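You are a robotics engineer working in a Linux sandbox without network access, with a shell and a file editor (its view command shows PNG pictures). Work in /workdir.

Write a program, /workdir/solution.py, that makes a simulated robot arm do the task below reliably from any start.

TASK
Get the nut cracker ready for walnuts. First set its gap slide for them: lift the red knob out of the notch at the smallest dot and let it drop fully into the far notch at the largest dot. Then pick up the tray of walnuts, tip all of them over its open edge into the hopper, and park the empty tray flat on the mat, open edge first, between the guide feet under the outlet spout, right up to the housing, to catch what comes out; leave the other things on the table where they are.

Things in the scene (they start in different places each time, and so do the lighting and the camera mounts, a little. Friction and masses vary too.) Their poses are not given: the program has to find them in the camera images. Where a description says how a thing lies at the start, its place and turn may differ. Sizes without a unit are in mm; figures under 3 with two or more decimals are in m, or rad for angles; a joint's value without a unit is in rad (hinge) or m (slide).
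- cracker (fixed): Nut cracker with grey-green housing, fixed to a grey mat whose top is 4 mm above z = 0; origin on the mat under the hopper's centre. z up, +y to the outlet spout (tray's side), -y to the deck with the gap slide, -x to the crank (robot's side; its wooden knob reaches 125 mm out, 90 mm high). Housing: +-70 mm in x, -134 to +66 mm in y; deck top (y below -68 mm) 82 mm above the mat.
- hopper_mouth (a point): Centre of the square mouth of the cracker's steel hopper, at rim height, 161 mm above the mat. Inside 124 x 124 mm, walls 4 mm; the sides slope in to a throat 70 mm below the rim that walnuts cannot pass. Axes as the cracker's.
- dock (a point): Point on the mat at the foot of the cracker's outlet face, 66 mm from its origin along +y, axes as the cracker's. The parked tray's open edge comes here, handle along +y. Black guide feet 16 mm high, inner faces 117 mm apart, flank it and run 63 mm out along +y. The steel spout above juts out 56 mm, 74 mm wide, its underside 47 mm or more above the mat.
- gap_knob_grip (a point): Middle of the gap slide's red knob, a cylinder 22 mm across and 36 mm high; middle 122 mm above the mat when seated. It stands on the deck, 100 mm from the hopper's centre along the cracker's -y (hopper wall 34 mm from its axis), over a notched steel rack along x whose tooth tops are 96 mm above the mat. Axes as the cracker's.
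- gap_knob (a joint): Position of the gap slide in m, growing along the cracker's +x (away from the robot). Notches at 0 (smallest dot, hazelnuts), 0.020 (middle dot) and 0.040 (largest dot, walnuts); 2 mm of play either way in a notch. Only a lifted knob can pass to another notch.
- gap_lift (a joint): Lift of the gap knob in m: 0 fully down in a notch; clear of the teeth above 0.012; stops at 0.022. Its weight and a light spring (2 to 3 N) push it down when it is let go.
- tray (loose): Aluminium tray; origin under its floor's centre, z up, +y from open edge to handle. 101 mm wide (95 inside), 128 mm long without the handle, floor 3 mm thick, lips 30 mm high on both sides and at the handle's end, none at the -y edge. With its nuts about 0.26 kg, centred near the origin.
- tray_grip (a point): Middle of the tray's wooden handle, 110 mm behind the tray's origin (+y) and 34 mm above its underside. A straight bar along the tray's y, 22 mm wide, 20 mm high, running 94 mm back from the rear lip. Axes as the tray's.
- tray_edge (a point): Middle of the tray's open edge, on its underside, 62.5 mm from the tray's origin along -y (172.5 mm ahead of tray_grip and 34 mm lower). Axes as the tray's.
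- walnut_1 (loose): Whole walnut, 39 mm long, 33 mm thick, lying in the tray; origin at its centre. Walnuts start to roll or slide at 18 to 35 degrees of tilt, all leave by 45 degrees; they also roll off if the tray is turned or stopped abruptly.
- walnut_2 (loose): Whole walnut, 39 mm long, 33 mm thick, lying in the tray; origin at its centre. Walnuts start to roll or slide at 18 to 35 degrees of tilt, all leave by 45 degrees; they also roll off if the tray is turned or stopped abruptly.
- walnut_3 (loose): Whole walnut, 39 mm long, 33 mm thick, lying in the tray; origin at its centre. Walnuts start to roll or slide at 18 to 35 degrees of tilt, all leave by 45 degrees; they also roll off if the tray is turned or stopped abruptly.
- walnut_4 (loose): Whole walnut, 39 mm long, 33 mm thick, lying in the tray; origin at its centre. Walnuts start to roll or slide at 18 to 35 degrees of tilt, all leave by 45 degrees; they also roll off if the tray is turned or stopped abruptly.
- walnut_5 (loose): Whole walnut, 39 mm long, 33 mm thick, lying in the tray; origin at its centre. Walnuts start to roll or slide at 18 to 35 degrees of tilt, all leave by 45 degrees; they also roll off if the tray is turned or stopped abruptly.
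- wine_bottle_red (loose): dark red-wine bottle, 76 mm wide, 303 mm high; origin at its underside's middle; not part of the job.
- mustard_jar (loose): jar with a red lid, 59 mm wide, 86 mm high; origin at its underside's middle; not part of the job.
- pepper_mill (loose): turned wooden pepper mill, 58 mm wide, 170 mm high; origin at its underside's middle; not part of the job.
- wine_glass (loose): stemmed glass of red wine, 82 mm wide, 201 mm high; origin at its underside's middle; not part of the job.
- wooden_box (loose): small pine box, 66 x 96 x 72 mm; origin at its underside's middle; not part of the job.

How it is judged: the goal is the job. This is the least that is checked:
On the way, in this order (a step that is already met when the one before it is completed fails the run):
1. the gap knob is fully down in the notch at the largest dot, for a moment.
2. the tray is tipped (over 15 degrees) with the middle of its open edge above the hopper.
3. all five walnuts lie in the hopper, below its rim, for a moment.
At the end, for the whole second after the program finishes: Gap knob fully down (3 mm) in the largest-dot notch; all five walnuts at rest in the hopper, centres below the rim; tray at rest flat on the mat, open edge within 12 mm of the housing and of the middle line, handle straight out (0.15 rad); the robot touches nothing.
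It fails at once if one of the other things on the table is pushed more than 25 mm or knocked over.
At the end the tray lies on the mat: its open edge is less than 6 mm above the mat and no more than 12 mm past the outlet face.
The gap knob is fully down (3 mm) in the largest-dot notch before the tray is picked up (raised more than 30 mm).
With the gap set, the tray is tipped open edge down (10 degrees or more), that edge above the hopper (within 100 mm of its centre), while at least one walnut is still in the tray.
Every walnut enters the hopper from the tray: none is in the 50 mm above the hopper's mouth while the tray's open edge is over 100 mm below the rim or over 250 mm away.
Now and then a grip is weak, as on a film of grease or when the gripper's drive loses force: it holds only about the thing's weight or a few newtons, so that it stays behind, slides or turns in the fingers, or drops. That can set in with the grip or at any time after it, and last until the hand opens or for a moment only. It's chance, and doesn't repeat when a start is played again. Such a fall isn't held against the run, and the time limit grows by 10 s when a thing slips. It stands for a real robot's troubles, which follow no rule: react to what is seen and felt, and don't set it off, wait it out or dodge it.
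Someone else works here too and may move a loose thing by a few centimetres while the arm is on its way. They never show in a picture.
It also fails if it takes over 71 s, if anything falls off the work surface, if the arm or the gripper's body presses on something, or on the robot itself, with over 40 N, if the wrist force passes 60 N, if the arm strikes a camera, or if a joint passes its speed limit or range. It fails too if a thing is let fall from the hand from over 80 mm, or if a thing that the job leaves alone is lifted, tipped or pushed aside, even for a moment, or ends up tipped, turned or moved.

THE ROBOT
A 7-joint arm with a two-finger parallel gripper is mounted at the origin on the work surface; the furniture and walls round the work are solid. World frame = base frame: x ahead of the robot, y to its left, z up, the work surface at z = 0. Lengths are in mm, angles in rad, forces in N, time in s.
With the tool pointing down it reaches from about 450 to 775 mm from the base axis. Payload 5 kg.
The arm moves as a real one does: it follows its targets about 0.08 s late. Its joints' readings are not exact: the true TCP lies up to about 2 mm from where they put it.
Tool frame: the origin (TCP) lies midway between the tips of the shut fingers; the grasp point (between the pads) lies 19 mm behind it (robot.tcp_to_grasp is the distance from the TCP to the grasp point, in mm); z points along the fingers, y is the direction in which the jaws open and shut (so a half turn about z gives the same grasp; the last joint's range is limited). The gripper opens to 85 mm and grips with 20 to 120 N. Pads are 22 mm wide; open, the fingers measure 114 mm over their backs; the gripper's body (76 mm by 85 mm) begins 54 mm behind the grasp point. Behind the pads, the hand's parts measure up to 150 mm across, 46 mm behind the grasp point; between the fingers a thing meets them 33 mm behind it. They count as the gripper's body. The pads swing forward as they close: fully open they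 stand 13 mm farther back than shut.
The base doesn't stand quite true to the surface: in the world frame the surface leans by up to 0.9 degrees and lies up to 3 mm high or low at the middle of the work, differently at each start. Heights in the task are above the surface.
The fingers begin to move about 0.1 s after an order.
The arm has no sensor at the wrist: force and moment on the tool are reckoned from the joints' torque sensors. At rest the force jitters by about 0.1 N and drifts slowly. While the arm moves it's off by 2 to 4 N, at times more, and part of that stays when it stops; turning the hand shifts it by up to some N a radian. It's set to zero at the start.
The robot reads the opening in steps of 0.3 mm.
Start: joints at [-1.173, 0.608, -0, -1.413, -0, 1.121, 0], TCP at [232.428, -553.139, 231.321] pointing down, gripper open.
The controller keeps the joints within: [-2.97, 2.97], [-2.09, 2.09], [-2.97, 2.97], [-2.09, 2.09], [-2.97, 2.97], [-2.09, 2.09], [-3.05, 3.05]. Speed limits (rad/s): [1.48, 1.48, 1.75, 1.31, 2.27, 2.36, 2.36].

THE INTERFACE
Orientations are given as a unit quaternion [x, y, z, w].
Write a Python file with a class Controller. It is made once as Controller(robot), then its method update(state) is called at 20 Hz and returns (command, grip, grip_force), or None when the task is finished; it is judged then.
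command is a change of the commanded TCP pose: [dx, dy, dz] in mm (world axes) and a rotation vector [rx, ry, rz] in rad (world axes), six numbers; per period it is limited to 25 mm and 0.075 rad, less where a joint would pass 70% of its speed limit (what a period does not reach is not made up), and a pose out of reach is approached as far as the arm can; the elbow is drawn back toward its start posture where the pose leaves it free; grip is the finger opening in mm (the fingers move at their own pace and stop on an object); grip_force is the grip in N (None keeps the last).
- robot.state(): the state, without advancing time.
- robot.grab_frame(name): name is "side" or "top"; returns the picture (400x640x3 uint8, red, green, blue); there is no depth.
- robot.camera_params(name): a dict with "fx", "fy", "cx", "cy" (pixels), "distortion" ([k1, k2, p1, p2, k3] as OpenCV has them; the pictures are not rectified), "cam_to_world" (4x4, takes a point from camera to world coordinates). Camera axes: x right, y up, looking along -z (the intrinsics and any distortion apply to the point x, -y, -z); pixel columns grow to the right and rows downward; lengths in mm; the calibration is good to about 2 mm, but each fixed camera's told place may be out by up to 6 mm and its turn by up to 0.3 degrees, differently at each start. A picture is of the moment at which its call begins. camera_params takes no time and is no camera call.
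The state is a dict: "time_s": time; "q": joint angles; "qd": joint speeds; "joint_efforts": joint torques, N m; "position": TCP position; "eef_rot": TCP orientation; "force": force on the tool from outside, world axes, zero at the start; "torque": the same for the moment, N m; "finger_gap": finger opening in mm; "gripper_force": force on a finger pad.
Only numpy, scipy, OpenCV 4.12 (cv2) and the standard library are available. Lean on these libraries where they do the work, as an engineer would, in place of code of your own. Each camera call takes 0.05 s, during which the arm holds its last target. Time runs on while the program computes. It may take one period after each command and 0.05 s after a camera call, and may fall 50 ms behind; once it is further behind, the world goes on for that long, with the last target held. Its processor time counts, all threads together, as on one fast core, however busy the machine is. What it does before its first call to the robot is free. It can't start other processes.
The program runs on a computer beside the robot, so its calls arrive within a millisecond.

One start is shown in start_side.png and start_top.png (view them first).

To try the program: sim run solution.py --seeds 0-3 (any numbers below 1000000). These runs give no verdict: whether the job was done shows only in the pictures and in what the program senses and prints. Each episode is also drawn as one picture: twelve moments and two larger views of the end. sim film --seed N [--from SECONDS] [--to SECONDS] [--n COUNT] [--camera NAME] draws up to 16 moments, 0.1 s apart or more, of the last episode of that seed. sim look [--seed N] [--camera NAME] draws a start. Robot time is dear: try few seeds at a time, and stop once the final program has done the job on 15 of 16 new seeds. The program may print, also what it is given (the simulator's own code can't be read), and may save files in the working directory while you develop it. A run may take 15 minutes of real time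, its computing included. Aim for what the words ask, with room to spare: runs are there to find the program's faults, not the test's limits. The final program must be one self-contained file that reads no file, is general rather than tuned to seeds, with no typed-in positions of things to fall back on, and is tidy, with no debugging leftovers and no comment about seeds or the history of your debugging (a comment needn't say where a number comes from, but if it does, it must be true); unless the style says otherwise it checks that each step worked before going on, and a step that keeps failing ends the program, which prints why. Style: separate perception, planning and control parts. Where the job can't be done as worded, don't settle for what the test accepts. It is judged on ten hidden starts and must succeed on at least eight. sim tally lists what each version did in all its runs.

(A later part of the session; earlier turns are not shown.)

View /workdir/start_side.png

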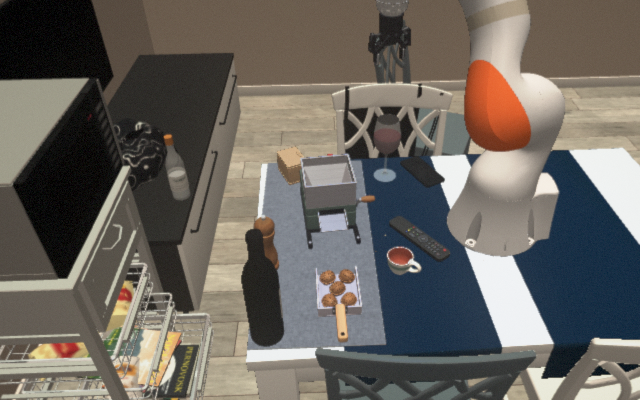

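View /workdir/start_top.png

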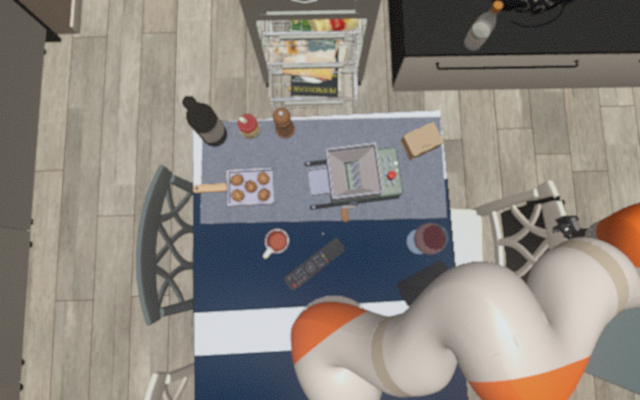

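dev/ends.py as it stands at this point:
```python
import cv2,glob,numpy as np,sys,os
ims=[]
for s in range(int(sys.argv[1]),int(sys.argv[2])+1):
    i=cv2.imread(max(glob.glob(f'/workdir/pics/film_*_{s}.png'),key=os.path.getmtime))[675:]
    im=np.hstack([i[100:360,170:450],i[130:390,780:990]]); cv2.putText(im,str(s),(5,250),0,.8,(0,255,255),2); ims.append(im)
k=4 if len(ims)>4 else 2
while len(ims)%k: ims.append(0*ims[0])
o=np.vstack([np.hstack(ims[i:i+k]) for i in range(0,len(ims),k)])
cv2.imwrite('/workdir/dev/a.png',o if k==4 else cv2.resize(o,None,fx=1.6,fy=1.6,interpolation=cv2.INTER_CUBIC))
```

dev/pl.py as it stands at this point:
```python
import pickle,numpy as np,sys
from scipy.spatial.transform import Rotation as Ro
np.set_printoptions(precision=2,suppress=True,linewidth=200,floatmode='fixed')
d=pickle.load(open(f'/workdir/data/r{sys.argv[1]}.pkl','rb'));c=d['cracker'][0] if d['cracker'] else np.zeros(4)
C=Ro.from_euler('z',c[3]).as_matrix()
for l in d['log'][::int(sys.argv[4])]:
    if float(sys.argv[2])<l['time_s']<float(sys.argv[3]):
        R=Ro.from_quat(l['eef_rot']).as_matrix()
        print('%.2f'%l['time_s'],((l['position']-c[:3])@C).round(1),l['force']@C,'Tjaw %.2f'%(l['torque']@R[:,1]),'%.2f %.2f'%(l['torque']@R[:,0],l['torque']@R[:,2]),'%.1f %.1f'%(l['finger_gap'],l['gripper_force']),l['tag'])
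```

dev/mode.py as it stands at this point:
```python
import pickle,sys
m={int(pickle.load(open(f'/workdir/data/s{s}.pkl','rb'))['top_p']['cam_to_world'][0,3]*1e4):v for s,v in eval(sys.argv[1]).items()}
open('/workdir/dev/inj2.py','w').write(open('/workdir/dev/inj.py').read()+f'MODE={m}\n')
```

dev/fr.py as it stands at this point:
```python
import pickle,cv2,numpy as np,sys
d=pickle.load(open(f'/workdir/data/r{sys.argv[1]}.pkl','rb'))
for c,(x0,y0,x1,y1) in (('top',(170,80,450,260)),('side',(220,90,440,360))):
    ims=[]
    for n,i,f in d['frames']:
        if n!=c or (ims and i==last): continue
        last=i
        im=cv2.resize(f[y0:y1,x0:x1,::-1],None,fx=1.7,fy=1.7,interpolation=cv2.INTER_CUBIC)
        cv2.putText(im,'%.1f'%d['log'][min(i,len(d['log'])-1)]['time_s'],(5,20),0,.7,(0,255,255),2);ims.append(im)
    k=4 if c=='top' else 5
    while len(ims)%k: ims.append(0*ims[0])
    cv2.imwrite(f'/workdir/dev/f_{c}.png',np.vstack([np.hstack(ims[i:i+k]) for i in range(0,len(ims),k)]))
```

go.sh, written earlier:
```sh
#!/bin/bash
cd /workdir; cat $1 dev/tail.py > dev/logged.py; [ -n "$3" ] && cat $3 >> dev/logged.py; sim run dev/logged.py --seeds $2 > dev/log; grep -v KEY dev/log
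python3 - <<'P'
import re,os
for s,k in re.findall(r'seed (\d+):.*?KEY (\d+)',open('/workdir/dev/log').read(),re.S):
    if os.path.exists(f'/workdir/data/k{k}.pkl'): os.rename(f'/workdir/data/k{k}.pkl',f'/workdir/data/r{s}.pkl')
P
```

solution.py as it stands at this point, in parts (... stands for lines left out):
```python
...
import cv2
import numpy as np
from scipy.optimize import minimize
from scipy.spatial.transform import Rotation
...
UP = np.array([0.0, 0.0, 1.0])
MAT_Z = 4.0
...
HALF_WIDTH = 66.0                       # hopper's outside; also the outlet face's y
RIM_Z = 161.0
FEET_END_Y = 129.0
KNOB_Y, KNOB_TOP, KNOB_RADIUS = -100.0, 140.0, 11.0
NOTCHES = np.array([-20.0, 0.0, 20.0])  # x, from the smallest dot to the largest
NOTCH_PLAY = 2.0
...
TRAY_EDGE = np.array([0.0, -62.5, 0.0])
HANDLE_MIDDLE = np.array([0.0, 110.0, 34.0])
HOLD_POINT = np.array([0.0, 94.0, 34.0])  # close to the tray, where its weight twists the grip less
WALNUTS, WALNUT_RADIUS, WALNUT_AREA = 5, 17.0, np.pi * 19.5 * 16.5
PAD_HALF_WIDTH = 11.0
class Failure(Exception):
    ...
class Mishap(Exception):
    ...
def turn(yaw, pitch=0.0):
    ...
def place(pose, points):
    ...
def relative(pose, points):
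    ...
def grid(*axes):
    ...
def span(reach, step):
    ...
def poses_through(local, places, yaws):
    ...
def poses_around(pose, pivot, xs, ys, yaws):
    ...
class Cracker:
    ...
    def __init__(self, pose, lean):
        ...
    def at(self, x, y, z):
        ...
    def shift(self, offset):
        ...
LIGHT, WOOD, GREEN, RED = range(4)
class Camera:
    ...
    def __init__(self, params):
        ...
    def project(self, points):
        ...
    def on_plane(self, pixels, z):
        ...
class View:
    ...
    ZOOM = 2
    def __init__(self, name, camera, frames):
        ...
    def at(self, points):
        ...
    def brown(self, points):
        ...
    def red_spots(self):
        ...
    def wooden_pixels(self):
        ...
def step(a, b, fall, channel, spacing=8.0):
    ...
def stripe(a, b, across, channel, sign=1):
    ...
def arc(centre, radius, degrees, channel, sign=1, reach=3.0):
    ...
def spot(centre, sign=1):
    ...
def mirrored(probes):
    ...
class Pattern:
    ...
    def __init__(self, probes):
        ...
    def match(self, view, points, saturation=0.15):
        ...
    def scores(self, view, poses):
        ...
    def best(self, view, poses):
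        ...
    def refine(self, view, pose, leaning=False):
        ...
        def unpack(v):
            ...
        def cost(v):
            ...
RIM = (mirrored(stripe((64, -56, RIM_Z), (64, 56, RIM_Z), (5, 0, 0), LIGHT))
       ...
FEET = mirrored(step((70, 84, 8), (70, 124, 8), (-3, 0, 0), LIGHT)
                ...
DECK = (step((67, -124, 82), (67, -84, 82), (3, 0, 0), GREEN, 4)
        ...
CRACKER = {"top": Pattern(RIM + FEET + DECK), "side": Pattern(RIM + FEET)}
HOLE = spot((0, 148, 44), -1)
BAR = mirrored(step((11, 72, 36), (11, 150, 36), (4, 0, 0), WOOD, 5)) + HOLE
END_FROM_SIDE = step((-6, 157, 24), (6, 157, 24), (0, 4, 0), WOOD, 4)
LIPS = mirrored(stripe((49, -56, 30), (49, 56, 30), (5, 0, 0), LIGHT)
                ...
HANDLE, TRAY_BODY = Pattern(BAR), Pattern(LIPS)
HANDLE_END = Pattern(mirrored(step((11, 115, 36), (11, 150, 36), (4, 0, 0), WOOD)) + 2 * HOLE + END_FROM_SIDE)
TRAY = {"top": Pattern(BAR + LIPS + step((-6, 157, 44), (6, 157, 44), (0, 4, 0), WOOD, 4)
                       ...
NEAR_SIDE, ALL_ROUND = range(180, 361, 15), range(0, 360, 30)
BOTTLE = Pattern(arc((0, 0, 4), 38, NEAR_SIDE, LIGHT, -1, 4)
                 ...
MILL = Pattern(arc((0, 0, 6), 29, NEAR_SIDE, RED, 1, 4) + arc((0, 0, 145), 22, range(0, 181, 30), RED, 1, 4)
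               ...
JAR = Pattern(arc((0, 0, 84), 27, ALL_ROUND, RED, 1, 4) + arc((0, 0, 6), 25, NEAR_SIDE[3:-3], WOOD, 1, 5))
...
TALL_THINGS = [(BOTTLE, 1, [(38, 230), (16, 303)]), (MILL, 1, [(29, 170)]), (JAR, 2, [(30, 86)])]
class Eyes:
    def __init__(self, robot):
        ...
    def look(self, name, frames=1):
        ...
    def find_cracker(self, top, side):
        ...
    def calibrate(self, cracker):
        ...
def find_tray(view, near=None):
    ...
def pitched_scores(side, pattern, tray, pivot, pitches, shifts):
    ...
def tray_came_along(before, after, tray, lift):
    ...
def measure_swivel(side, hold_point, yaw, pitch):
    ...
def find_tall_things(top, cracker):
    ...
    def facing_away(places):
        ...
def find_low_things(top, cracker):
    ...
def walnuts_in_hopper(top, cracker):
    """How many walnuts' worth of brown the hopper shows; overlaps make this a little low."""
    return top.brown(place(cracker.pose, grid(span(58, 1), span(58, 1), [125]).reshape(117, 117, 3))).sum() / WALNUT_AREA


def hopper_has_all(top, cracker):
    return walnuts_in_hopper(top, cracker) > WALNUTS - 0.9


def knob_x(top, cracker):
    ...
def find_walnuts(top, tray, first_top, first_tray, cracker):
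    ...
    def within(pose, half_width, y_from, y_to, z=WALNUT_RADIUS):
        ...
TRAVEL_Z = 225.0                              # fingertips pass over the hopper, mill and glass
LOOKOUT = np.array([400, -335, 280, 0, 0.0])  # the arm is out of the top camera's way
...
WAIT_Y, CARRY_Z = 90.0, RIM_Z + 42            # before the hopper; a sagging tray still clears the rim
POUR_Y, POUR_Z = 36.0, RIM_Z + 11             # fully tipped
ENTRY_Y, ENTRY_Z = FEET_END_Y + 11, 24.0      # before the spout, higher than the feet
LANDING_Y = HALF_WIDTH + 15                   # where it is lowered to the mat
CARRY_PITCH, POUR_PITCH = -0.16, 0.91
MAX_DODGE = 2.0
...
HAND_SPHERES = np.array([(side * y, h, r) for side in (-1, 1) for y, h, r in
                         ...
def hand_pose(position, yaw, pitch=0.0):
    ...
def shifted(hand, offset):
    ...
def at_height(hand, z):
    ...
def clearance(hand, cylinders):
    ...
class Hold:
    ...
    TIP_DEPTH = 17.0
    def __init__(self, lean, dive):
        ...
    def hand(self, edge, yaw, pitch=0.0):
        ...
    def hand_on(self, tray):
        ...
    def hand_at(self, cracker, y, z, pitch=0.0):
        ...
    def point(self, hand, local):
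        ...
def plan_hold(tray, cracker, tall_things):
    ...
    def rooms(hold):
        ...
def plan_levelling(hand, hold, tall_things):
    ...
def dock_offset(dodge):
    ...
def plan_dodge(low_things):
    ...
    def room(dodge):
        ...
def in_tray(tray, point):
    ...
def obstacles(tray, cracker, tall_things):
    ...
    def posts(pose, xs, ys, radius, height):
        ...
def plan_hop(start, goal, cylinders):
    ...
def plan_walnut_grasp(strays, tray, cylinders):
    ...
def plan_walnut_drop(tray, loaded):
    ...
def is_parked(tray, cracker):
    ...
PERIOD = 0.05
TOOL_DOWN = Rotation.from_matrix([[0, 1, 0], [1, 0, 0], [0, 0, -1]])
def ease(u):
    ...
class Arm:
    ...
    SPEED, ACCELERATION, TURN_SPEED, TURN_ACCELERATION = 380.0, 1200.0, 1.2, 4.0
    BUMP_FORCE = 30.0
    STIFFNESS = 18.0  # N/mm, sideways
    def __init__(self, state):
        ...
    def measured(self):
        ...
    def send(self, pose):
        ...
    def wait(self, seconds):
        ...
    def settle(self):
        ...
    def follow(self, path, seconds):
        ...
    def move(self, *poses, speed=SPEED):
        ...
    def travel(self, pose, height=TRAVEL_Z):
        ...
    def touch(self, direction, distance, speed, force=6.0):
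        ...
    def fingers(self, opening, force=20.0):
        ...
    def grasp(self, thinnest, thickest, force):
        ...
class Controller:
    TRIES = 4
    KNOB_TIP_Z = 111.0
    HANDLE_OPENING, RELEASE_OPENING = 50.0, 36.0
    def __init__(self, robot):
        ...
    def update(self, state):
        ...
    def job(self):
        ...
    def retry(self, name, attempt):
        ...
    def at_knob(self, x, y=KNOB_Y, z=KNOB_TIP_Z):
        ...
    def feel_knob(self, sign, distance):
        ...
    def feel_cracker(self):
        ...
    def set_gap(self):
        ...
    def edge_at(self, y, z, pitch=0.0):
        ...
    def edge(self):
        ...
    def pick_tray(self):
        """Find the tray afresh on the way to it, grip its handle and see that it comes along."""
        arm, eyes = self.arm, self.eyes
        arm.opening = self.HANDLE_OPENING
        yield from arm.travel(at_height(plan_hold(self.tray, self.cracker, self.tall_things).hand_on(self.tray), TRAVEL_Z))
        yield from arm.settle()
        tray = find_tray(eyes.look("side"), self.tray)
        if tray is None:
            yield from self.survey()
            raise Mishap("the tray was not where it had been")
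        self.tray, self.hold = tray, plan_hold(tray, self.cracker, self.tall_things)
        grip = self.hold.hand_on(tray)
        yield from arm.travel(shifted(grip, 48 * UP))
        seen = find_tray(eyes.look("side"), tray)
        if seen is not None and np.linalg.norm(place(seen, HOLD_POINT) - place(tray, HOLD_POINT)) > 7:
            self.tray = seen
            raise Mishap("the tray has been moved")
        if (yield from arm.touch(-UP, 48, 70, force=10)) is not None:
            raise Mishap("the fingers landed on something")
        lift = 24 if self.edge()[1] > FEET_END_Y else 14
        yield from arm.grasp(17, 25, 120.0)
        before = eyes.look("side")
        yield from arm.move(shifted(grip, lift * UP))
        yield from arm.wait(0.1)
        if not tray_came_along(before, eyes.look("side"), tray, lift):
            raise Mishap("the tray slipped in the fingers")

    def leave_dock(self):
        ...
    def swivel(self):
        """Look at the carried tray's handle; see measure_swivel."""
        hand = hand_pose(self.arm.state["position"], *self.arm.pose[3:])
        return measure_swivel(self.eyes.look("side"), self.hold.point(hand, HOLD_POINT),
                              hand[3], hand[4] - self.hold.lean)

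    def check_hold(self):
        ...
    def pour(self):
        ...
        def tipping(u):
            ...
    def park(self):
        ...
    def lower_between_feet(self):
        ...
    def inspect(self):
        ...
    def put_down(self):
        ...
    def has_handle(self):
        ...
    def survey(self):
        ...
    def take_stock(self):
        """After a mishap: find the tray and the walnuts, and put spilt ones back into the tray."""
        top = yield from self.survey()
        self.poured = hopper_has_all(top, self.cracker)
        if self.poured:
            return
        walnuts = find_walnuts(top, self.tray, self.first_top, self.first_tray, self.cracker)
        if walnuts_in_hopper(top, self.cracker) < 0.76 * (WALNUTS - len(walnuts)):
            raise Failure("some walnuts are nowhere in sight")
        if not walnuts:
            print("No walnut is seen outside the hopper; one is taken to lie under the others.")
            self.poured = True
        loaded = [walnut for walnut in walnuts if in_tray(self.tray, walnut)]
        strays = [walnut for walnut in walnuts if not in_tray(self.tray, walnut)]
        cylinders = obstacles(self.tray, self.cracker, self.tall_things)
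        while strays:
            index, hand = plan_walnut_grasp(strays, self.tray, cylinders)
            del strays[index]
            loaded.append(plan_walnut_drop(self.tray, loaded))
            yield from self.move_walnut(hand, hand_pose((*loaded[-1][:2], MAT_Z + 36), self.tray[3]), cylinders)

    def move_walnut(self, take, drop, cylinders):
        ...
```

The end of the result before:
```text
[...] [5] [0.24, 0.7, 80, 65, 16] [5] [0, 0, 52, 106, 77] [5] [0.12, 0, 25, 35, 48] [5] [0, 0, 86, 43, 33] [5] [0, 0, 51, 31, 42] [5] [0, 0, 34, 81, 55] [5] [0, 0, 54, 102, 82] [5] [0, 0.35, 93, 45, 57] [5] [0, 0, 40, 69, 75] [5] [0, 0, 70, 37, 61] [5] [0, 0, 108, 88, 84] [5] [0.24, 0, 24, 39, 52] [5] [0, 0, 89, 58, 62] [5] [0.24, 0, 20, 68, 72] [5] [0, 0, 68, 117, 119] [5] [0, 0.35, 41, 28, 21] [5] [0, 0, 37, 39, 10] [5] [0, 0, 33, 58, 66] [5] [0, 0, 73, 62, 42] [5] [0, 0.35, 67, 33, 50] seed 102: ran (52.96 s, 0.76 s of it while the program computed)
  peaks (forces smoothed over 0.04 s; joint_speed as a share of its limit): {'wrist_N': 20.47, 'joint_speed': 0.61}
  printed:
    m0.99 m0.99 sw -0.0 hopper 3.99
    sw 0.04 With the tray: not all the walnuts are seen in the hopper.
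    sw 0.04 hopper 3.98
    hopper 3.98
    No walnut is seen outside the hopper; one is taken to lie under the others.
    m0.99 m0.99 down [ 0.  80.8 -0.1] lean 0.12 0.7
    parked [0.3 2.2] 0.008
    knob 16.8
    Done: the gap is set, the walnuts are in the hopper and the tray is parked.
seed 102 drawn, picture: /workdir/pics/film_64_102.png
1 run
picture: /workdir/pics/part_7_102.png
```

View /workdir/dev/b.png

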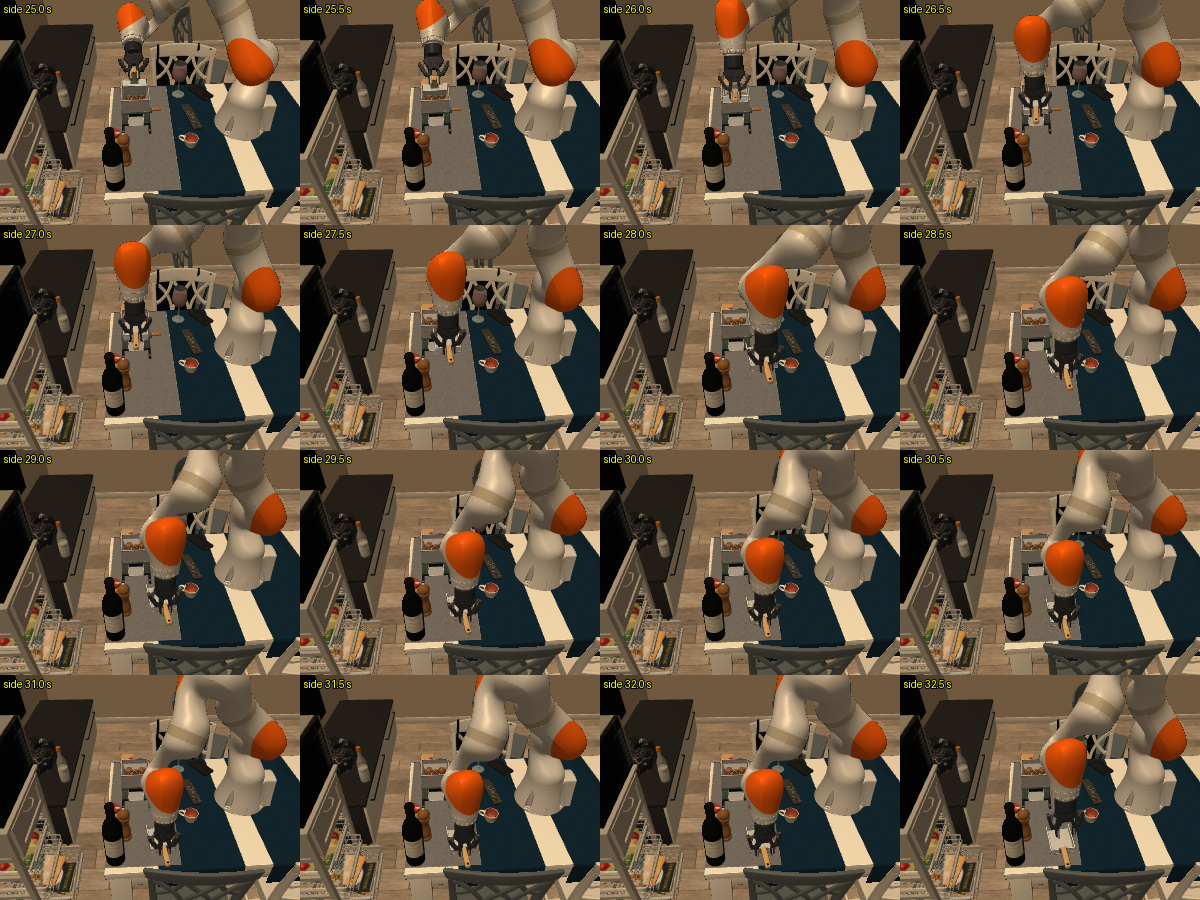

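```bash
cd /workdir; python3 dev/ends.py 102 102; sim film --seed 102 --from 44.2 --to 48.8 --n 12; cp $(ls -t pics/part*_102.png | head -1) dev/b.png; python3 dev/pl.py 102 44 51 3 | cut -c1-130; python3 - <<'E'
import pickle,cv2,numpy as np
d=pickle.load(open('/workdir/data/r102.pkl','rb'))
F=[f for n,i,f in d['frames'] if n=='side']
a=cv2.imread('/workdir/dev/a.png')[:,:784]
df=cv2.absdiff(F[0],F[-1])[110:370,200:480]*3
cv2.imwrite('/workdir/dev/a.png',np.hstack([a,cv2.resize(df,None,fx=1.6,fy=1.6)]))
E
```

View /workdir/dev/a.png

View /workdir/dev/b.png

```text
picture: /workdir/pics/part_8_102.png
44.07 [ -0.20 248.50 226.50] [ 1.67  1.17 -0.85] Tjaw -0.51 -0.03 0.05 20.2 117.2 park/move/follow/send
44.22 [ -0.20 249.00 229.70] [ 1.45 -0.99 -2.86] Tjaw -0.78 -0.03 0.04 20.2 117.3 park/move/follow/send
44.37 [ -0.10 249.50 232.40] [ 0.93 -0.46 -2.24] Tjaw -0.92 -0.02 0.02 20.2 117.3 park/move/follow/send
44.52 [  0.20 249.70 226.70] [ 1.16 -0.39 -1.63] Tjaw -0.97 -0.03 0.03 20.2 117.3 park/move/follow/send
44.67 [  0.20 249.80 203.50] [ 0.24 -0.62 -1.95] Tjaw -1.00 -0.01 0.00 20.2 117.3 park/move/follow/send
44.82 [  0.10 250.00 173.30] [ 0.42  0.19 -3.14] Tjaw -1.06 -0.01 0.02 20.2 117.3 park/move/follow/send
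44.97 [ -0.00 250.00 148.40] [-0.42 -0.25 -3.85] Tjaw -1.10 0.01 -0.01 20.2 117.3 park/move/follow/send
45.12 [ -0.10 249.90 139.00] [ 0.15  0.43 -2.07] Tjaw -1.02 -0.01 0.01 20.2 117.3 park/_l/lower_between_feet/move/follow/send
45.27 [  0.00 249.10 132.50] [ 0.93 -0.78 -2.17] Tjaw -0.97 -0.02 0.02 20.2 117.3 park/_l/lower_between_feet/move/follow/send
45.42 [ -0.10 247.80 119.70] [ 0.78 -1.15 -1.39] Tjaw -0.85 -0.02 0.01 20.2 117.3 park/_l/lower_between_feet/move/follow/send
45.57 [ -0.20 245.90 102.40] [ 0.16 -0.33 -2.04] Tjaw -0.71 -0.01 -0.00 20.2 117.2 park/_l/lower_between_feet/move/follow/send
45.72 [ -0.30 243.90  83.50] [ 0.54 -1.62 -1.03] Tjaw -0.50 -0.02 -0.00 20.2 117.2 park/_l/lower_between_feet/move/follow/send
45.87 [ -0.30 242.10  65.50] [ 0.81  0.52 -0.47] Tjaw -0.28 -0.01 0.02 20.2 117.2 park/_l/lower_between_feet/move/follow/send
46.02 [ -0.20 240.60  51.10] [-0.20  0.75 -1.35] Tjaw -0.13 0.01 0.00 20.2 117.2 park/_l/lower_between_feet/move/follow/send
46.17 [ -0.20 239.80  42.70] [-0.51  1.51 -1.99] Tjaw -0.04 0.02 -0.01 20.2 117.2 park/_l/lower_between_feet/settle/wait/send
46.32 [ -0.10 239.50  41.10] [ 0.16  0.36 -1.04] Tjaw -0.04 0.00 0.01 20.2 117.2 park/_l/lower_between_feet/settle/wait/send
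46.47 [ -0.00 239.40  41.10] [ 0.20  0.37 -1.14] Tjaw -0.04 0.00 0.01 20.2 117.2 park/_l/lower_between_feet/touch/wait/send
46.62 [  0.00 239.30  40.60] [-0.10  0.52 -0.68] Tjaw -0.03 0.01 0.01 20.2 117.2 park/_l/lower_between_feet/touch/send
46.77 [ -0.00 239.30  38.50] [ 0.78  0.10 -0.54] Tjaw -0.02 -0.01 0.00 20.2 117.2 park/_l/lower_between_feet/touch/send
46.92 [ -0.00 239.30  36.20] [ 0.93  0.30 -0.46] Tjaw -0.01 -0.01 0.03 20.2 117.2 park/_l/lower_between_feet/touch/send
47.07 [ -0.00 239.30  34.00] [ 1.41  0.48 -1.03] Tjaw -0.02 -0.03 0.03 20.2 117.2 park/_l/lower_between_feet/touch/send
47.22 [ -0.00 239.30  31.80] [ 0.71  1.37 -1.10] Tjaw -0.02 -0.01 0.03 20.2 117.2 park/_l/lower_between_feet/touch/send
47.37 [ -0.00 239.30  29.50] [ 1.46 -0.04 -0.46] Tjaw -0.03 -0.02 0.03 20.2 117.2 park/_l/lower_between_feet/touch/send
47.52 [ -0.00 239.30  27.30] [ 1.50 -0.56 -0.96] Tjaw -0.04 -0.02 0.03 20.2 117.2 park/_l/lower_between_feet/touch/send
47.67 [ -0.00 239.30  25.10] [ 1.74 -0.05 -0.98] Tjaw -0.04 -0.03 0.04 20.2 117.2 park/_l/lower_between_feet/touch/send
47.82 [ -0.00 239.30  22.80] [ 1.72 -0.95 -1.65] Tjaw -0.07 -0.04 0.04 20.2 117.2 park/_l/lower_between_feet/touch/send
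47.97 [ -0.00 239.30  20.60] [ 2.44 -0.54 -1.65] Tjaw -0.07 -0.04 0.06 20.2 117.2 park/_l/lower_between_feet/touch/send
48.12 [ -0.00 239.30  18.40] [ 3.27 -1.09 -1.19] Tjaw -0.06 -0.05 0.08 20.2 117.2 park/_l/lower_between_feet/touch/send
48.27 [ -0.00 239.30  16.10] [ 2.68 -0.31 -0.62] Tjaw -0.10 -0.06 0.06 20.2 117.2 park/_l/lower_between_feet/touch/send
48.42 [  0.10 239.40  16.20] [ 1.97  0.17 -1.06] Tjaw -0.10 -0.05 0.04 20.2 117.4 park/_l/lower_between_feet/touch/wait/send
48.57 [ -0.10 239.30  17.90] [ 2.58  0.25 -1.95] Tjaw -0.05 -0.04 0.07 20.2 117.4 park/touch/wait/send
48.72 [  0.00 239.40  19.90] [ 2.34 -0.27 -1.91] Tjaw -0.06 -0.05 0.06 20.2 117.4 park/touch/send
48.87 [ -0.00 238.00  20.00] [ 1.82  0.25 -1.62] Tjaw -0.05 -0.03 0.06 20.2 117.4 park/touch/send
49.02 [ -0.00 235.30  20.00] [ 1.40  0.19 -1.20] Tjaw -0.04 -0.02 0.03 20.2 117.4 park/touch/send
49.17 [ -0.00 232.60  20.00] [ 1.89 -0.15 -1.13] Tjaw -0.05 -0.03 0.05 20.2 117.4 park/touch/send
49.32 [ -0.00 230.00  20.00] [ 1.72  0.78 -1.60] Tjaw -0.04 -0.03 0.05 20.2 117.4 park/touch/send
49.47 [ -0.00 227.30  20.00] [ 1.18  0.22 -2.15] Tjaw -0.07 -0.03 0.03 20.2 117.4 park/touch/send
49.62 [ -0.00 224.60  20.00] [ 1.92  3.45 -1.55] Tjaw 0.93 -0.18 0.14 20.2 117.2 park/touch/send
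49.77 [  0.00 224.80  20.10] [ 1.67 -0.02 -2.65] Tjaw -0.02 -0.03 0.05 20.2 117.3 park/touch/wait/send
49.92 [  0.00 225.70  19.40] [ 1.21 -0.82 -2.15] Tjaw -0.11 -0.03 0.03 20.2 117.2 park/move/follow/send
50.07 [ -0.00 226.80  17.10] [ 1.76 -0.23 -3.15] Tjaw -0.09 -0.04 0.05 20.2 117.2 park/fingers/wait/send
50.22 [  0.00 226.90  17.00] [ 1.77  0.01 -0.94] Tjaw -0.16 -0.04 0.04 35.8 0.0 park/fingers/wait/send
50.37 [ -0.10 226.90  18.20] [ 2.36  0.54 -2.81] Tjaw -0.16 -0.05 0.06 36.1 0.0 inspect/move/follow/send
50.52 [ -0.20 226.90  34.20] [ 0.87 -0.75 -1.45] Tjaw -0.15 -0.01 0.02 36.1 0.0 inspect/move/follow/send
50.67 [ -0.00 226.90  68.50] [-0.45 -0.05 -0.80] Tjaw -0.13 0.01 -0.01 36.1 0.0 inspect/move/follow/send
50.82 [  0.20 226.90 114.00] [ 1.32  0.37 -1.43] Tjaw -0.15 -0.03 0.03 36.1 0.0 inspect/move/follow/send
50.97 [  0.30 227.00 163.30] [ 1.85 -1.31  1.14] Tjaw -0.12 -0.03 0.04 36.1 0.0 inspect/move/follow/send
```

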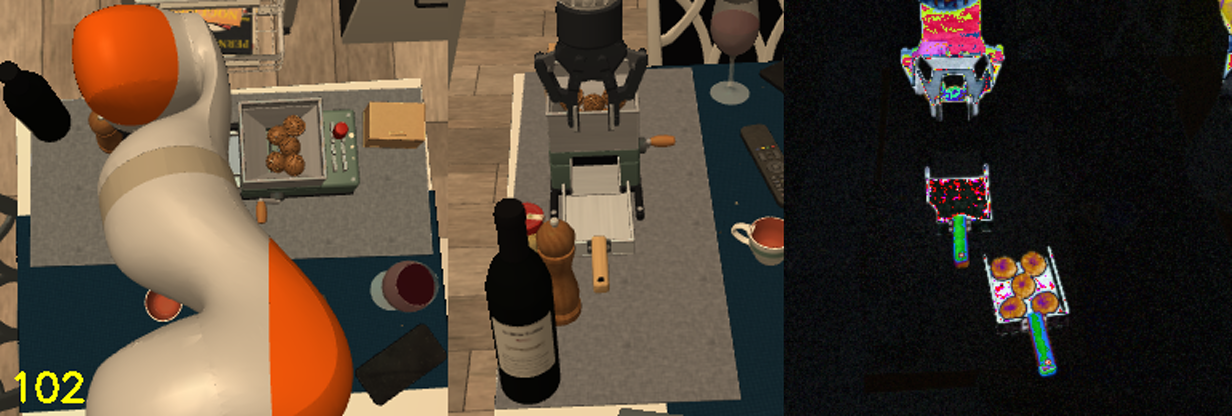

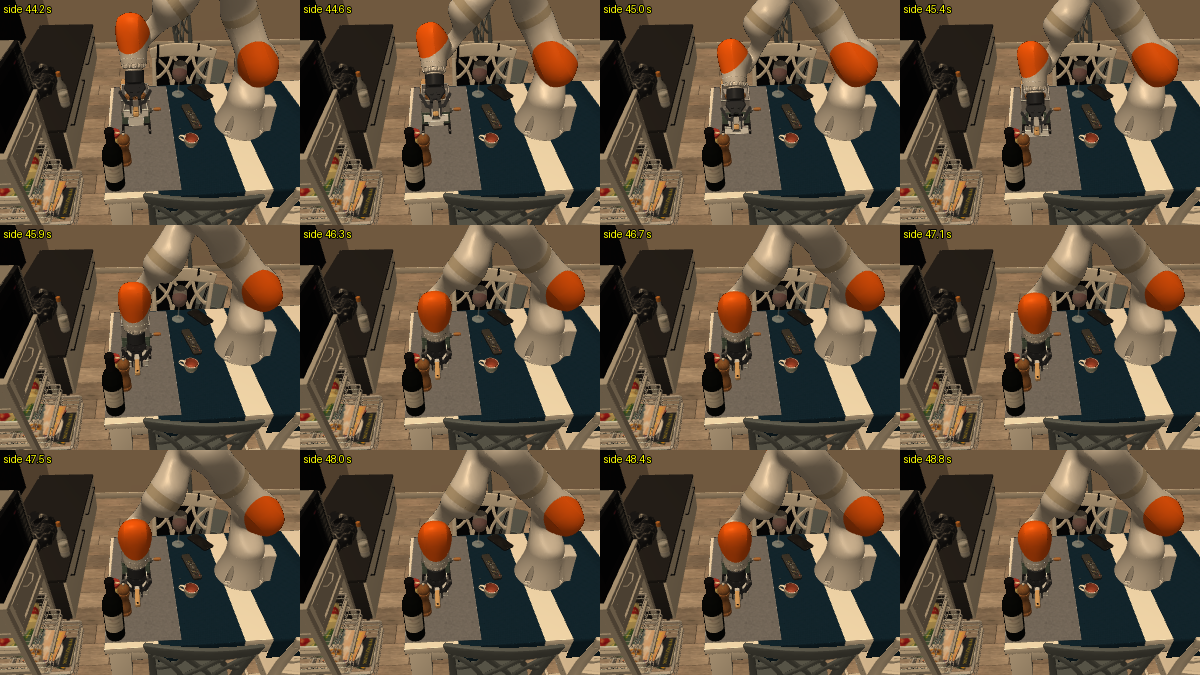

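```bash
cd /workdir; python3 - <<'E'
t=open('solution.py').read()
def rep(a,b):
    global t
    assert t.count(a)==1,a
    t=t.replace(a,b)
rep("> WALNUTS - 0.9","> WALNUTS - 1.1")
rep("< 0.76 * (WALNUTS","< 0.72 * (WALNUTS")
rep('''    return top.brown(place(cracker.pose, grid(span(58, 1), span(58, 1), [125]).reshape(117, 117, 3))).sum() / WALNUT_AREA''','''    square_millimetres = grid(span(58, 1), span(58, 1), [125])
    return top.brown(place(cracker.pose, square_millimetres)).sum() / WALNUT_AREA''')
rep('''        yield from arm.travel(at_height(plan_hold(self.tray, self.cracker, self.tall_things).hand_on(self.tray), TRAVEL_Z))
''','''        self.hold = plan_hold(self.tray, self.cracker, self.tall_things)
        yield from arm.travel(at_height(self.hold.hand_on(self.tray), TRAVEL_Z))
''')
rep('''        """Look at the carried tray's handle; see measure_swivel."""
''','')
open('solution.py','w').write(t)
E
awk 'length>120{print FILENAME": "FNR}' solution.py; wc -l solution.py; python3 -m pyflakes solution.py 2>&1 | head
cat >> dev/tail.py <<'E'
_ft=find_tray
def find_tray(v,near=None):
    t=_ft(v,near)
    if near is not None and (t is None or np.linalg.norm(t[:2]-near[:2])>12): print('SHIFT',None if t is None else (t-near).round(2))
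    return t
E
python3 dev/mode.py "{0:('pour/move',280,.8,.25,21.95),1:('x',0,0,0,0),3:('x',0,0,0,0)}"; cat >> dev/inj2.py <<'E'
_pour=_Base.pour
def _p(s):
    if MODE[s._key][0]=='x' and not hasattr(s,'dumped'):
        s.dumped=1; arm=s.arm; e=s.hold.point(arm.pose,TRAY_EDGE); home=arm.pose; back=turn(home[3]).apply([0,1,0])
        yield from arm.move(s.hold.hand(e-14*UP-35*back,home[3],.52)); yield from arm.wait(.2)
        yield from arm.move(s.hold.hand(e+25*back,home[3],0))
        raise Mishap('dumped')
    yield from _pour(s)
_Base.pour=_p
E
dev/go.sh solution.py 0-1 dev/inj2.py; python3 dev/ends.py 0 1; python3 dev/fr.py 1
```

View /workdir/dev/a.png

View /workdir/dev/f_top.png

```text
980 solution.py
seed 0: ran (36.37 s, 0.42 s of it while the program computed)
  peaks (forces smoothed over 0.04 s; joint_speed as a share of its limit): {'wrist_N': 14.63, 'joint_speed': 0.59}
  printed:
    m0.95 m0.43 sw -0.02 inject pour/move 25.3
    hopper 4.15
    sw 0.04 down [ 0.1 80.9  1.9] lean 0.24 0.7
    parked [-1.5  0.1] -0.012
    knob 16.9
    Done: the gap is set, the walnuts are in the hopper and the tray is parked.
seed 1: ran (47.98 s, 0.68 s of it while the program computed)
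  peaks (forces smoothed over 0.04 s; joint_speed as a share of its limit): {'wrist_N': 20.77, 'joint_speed': 0.7}
  printed:
    m0.99 m0.96 With the tray: dumped.
    hopper 0.00
    hopper 0.00
    Stopped: a spilt walnut lies where the hand cannot take it.
seed 0 drawn, picture: /workdir/pics/film_66_0.png
seed 1 drawn, picture: /workdir/pics/film_66_1.png
2 run
```

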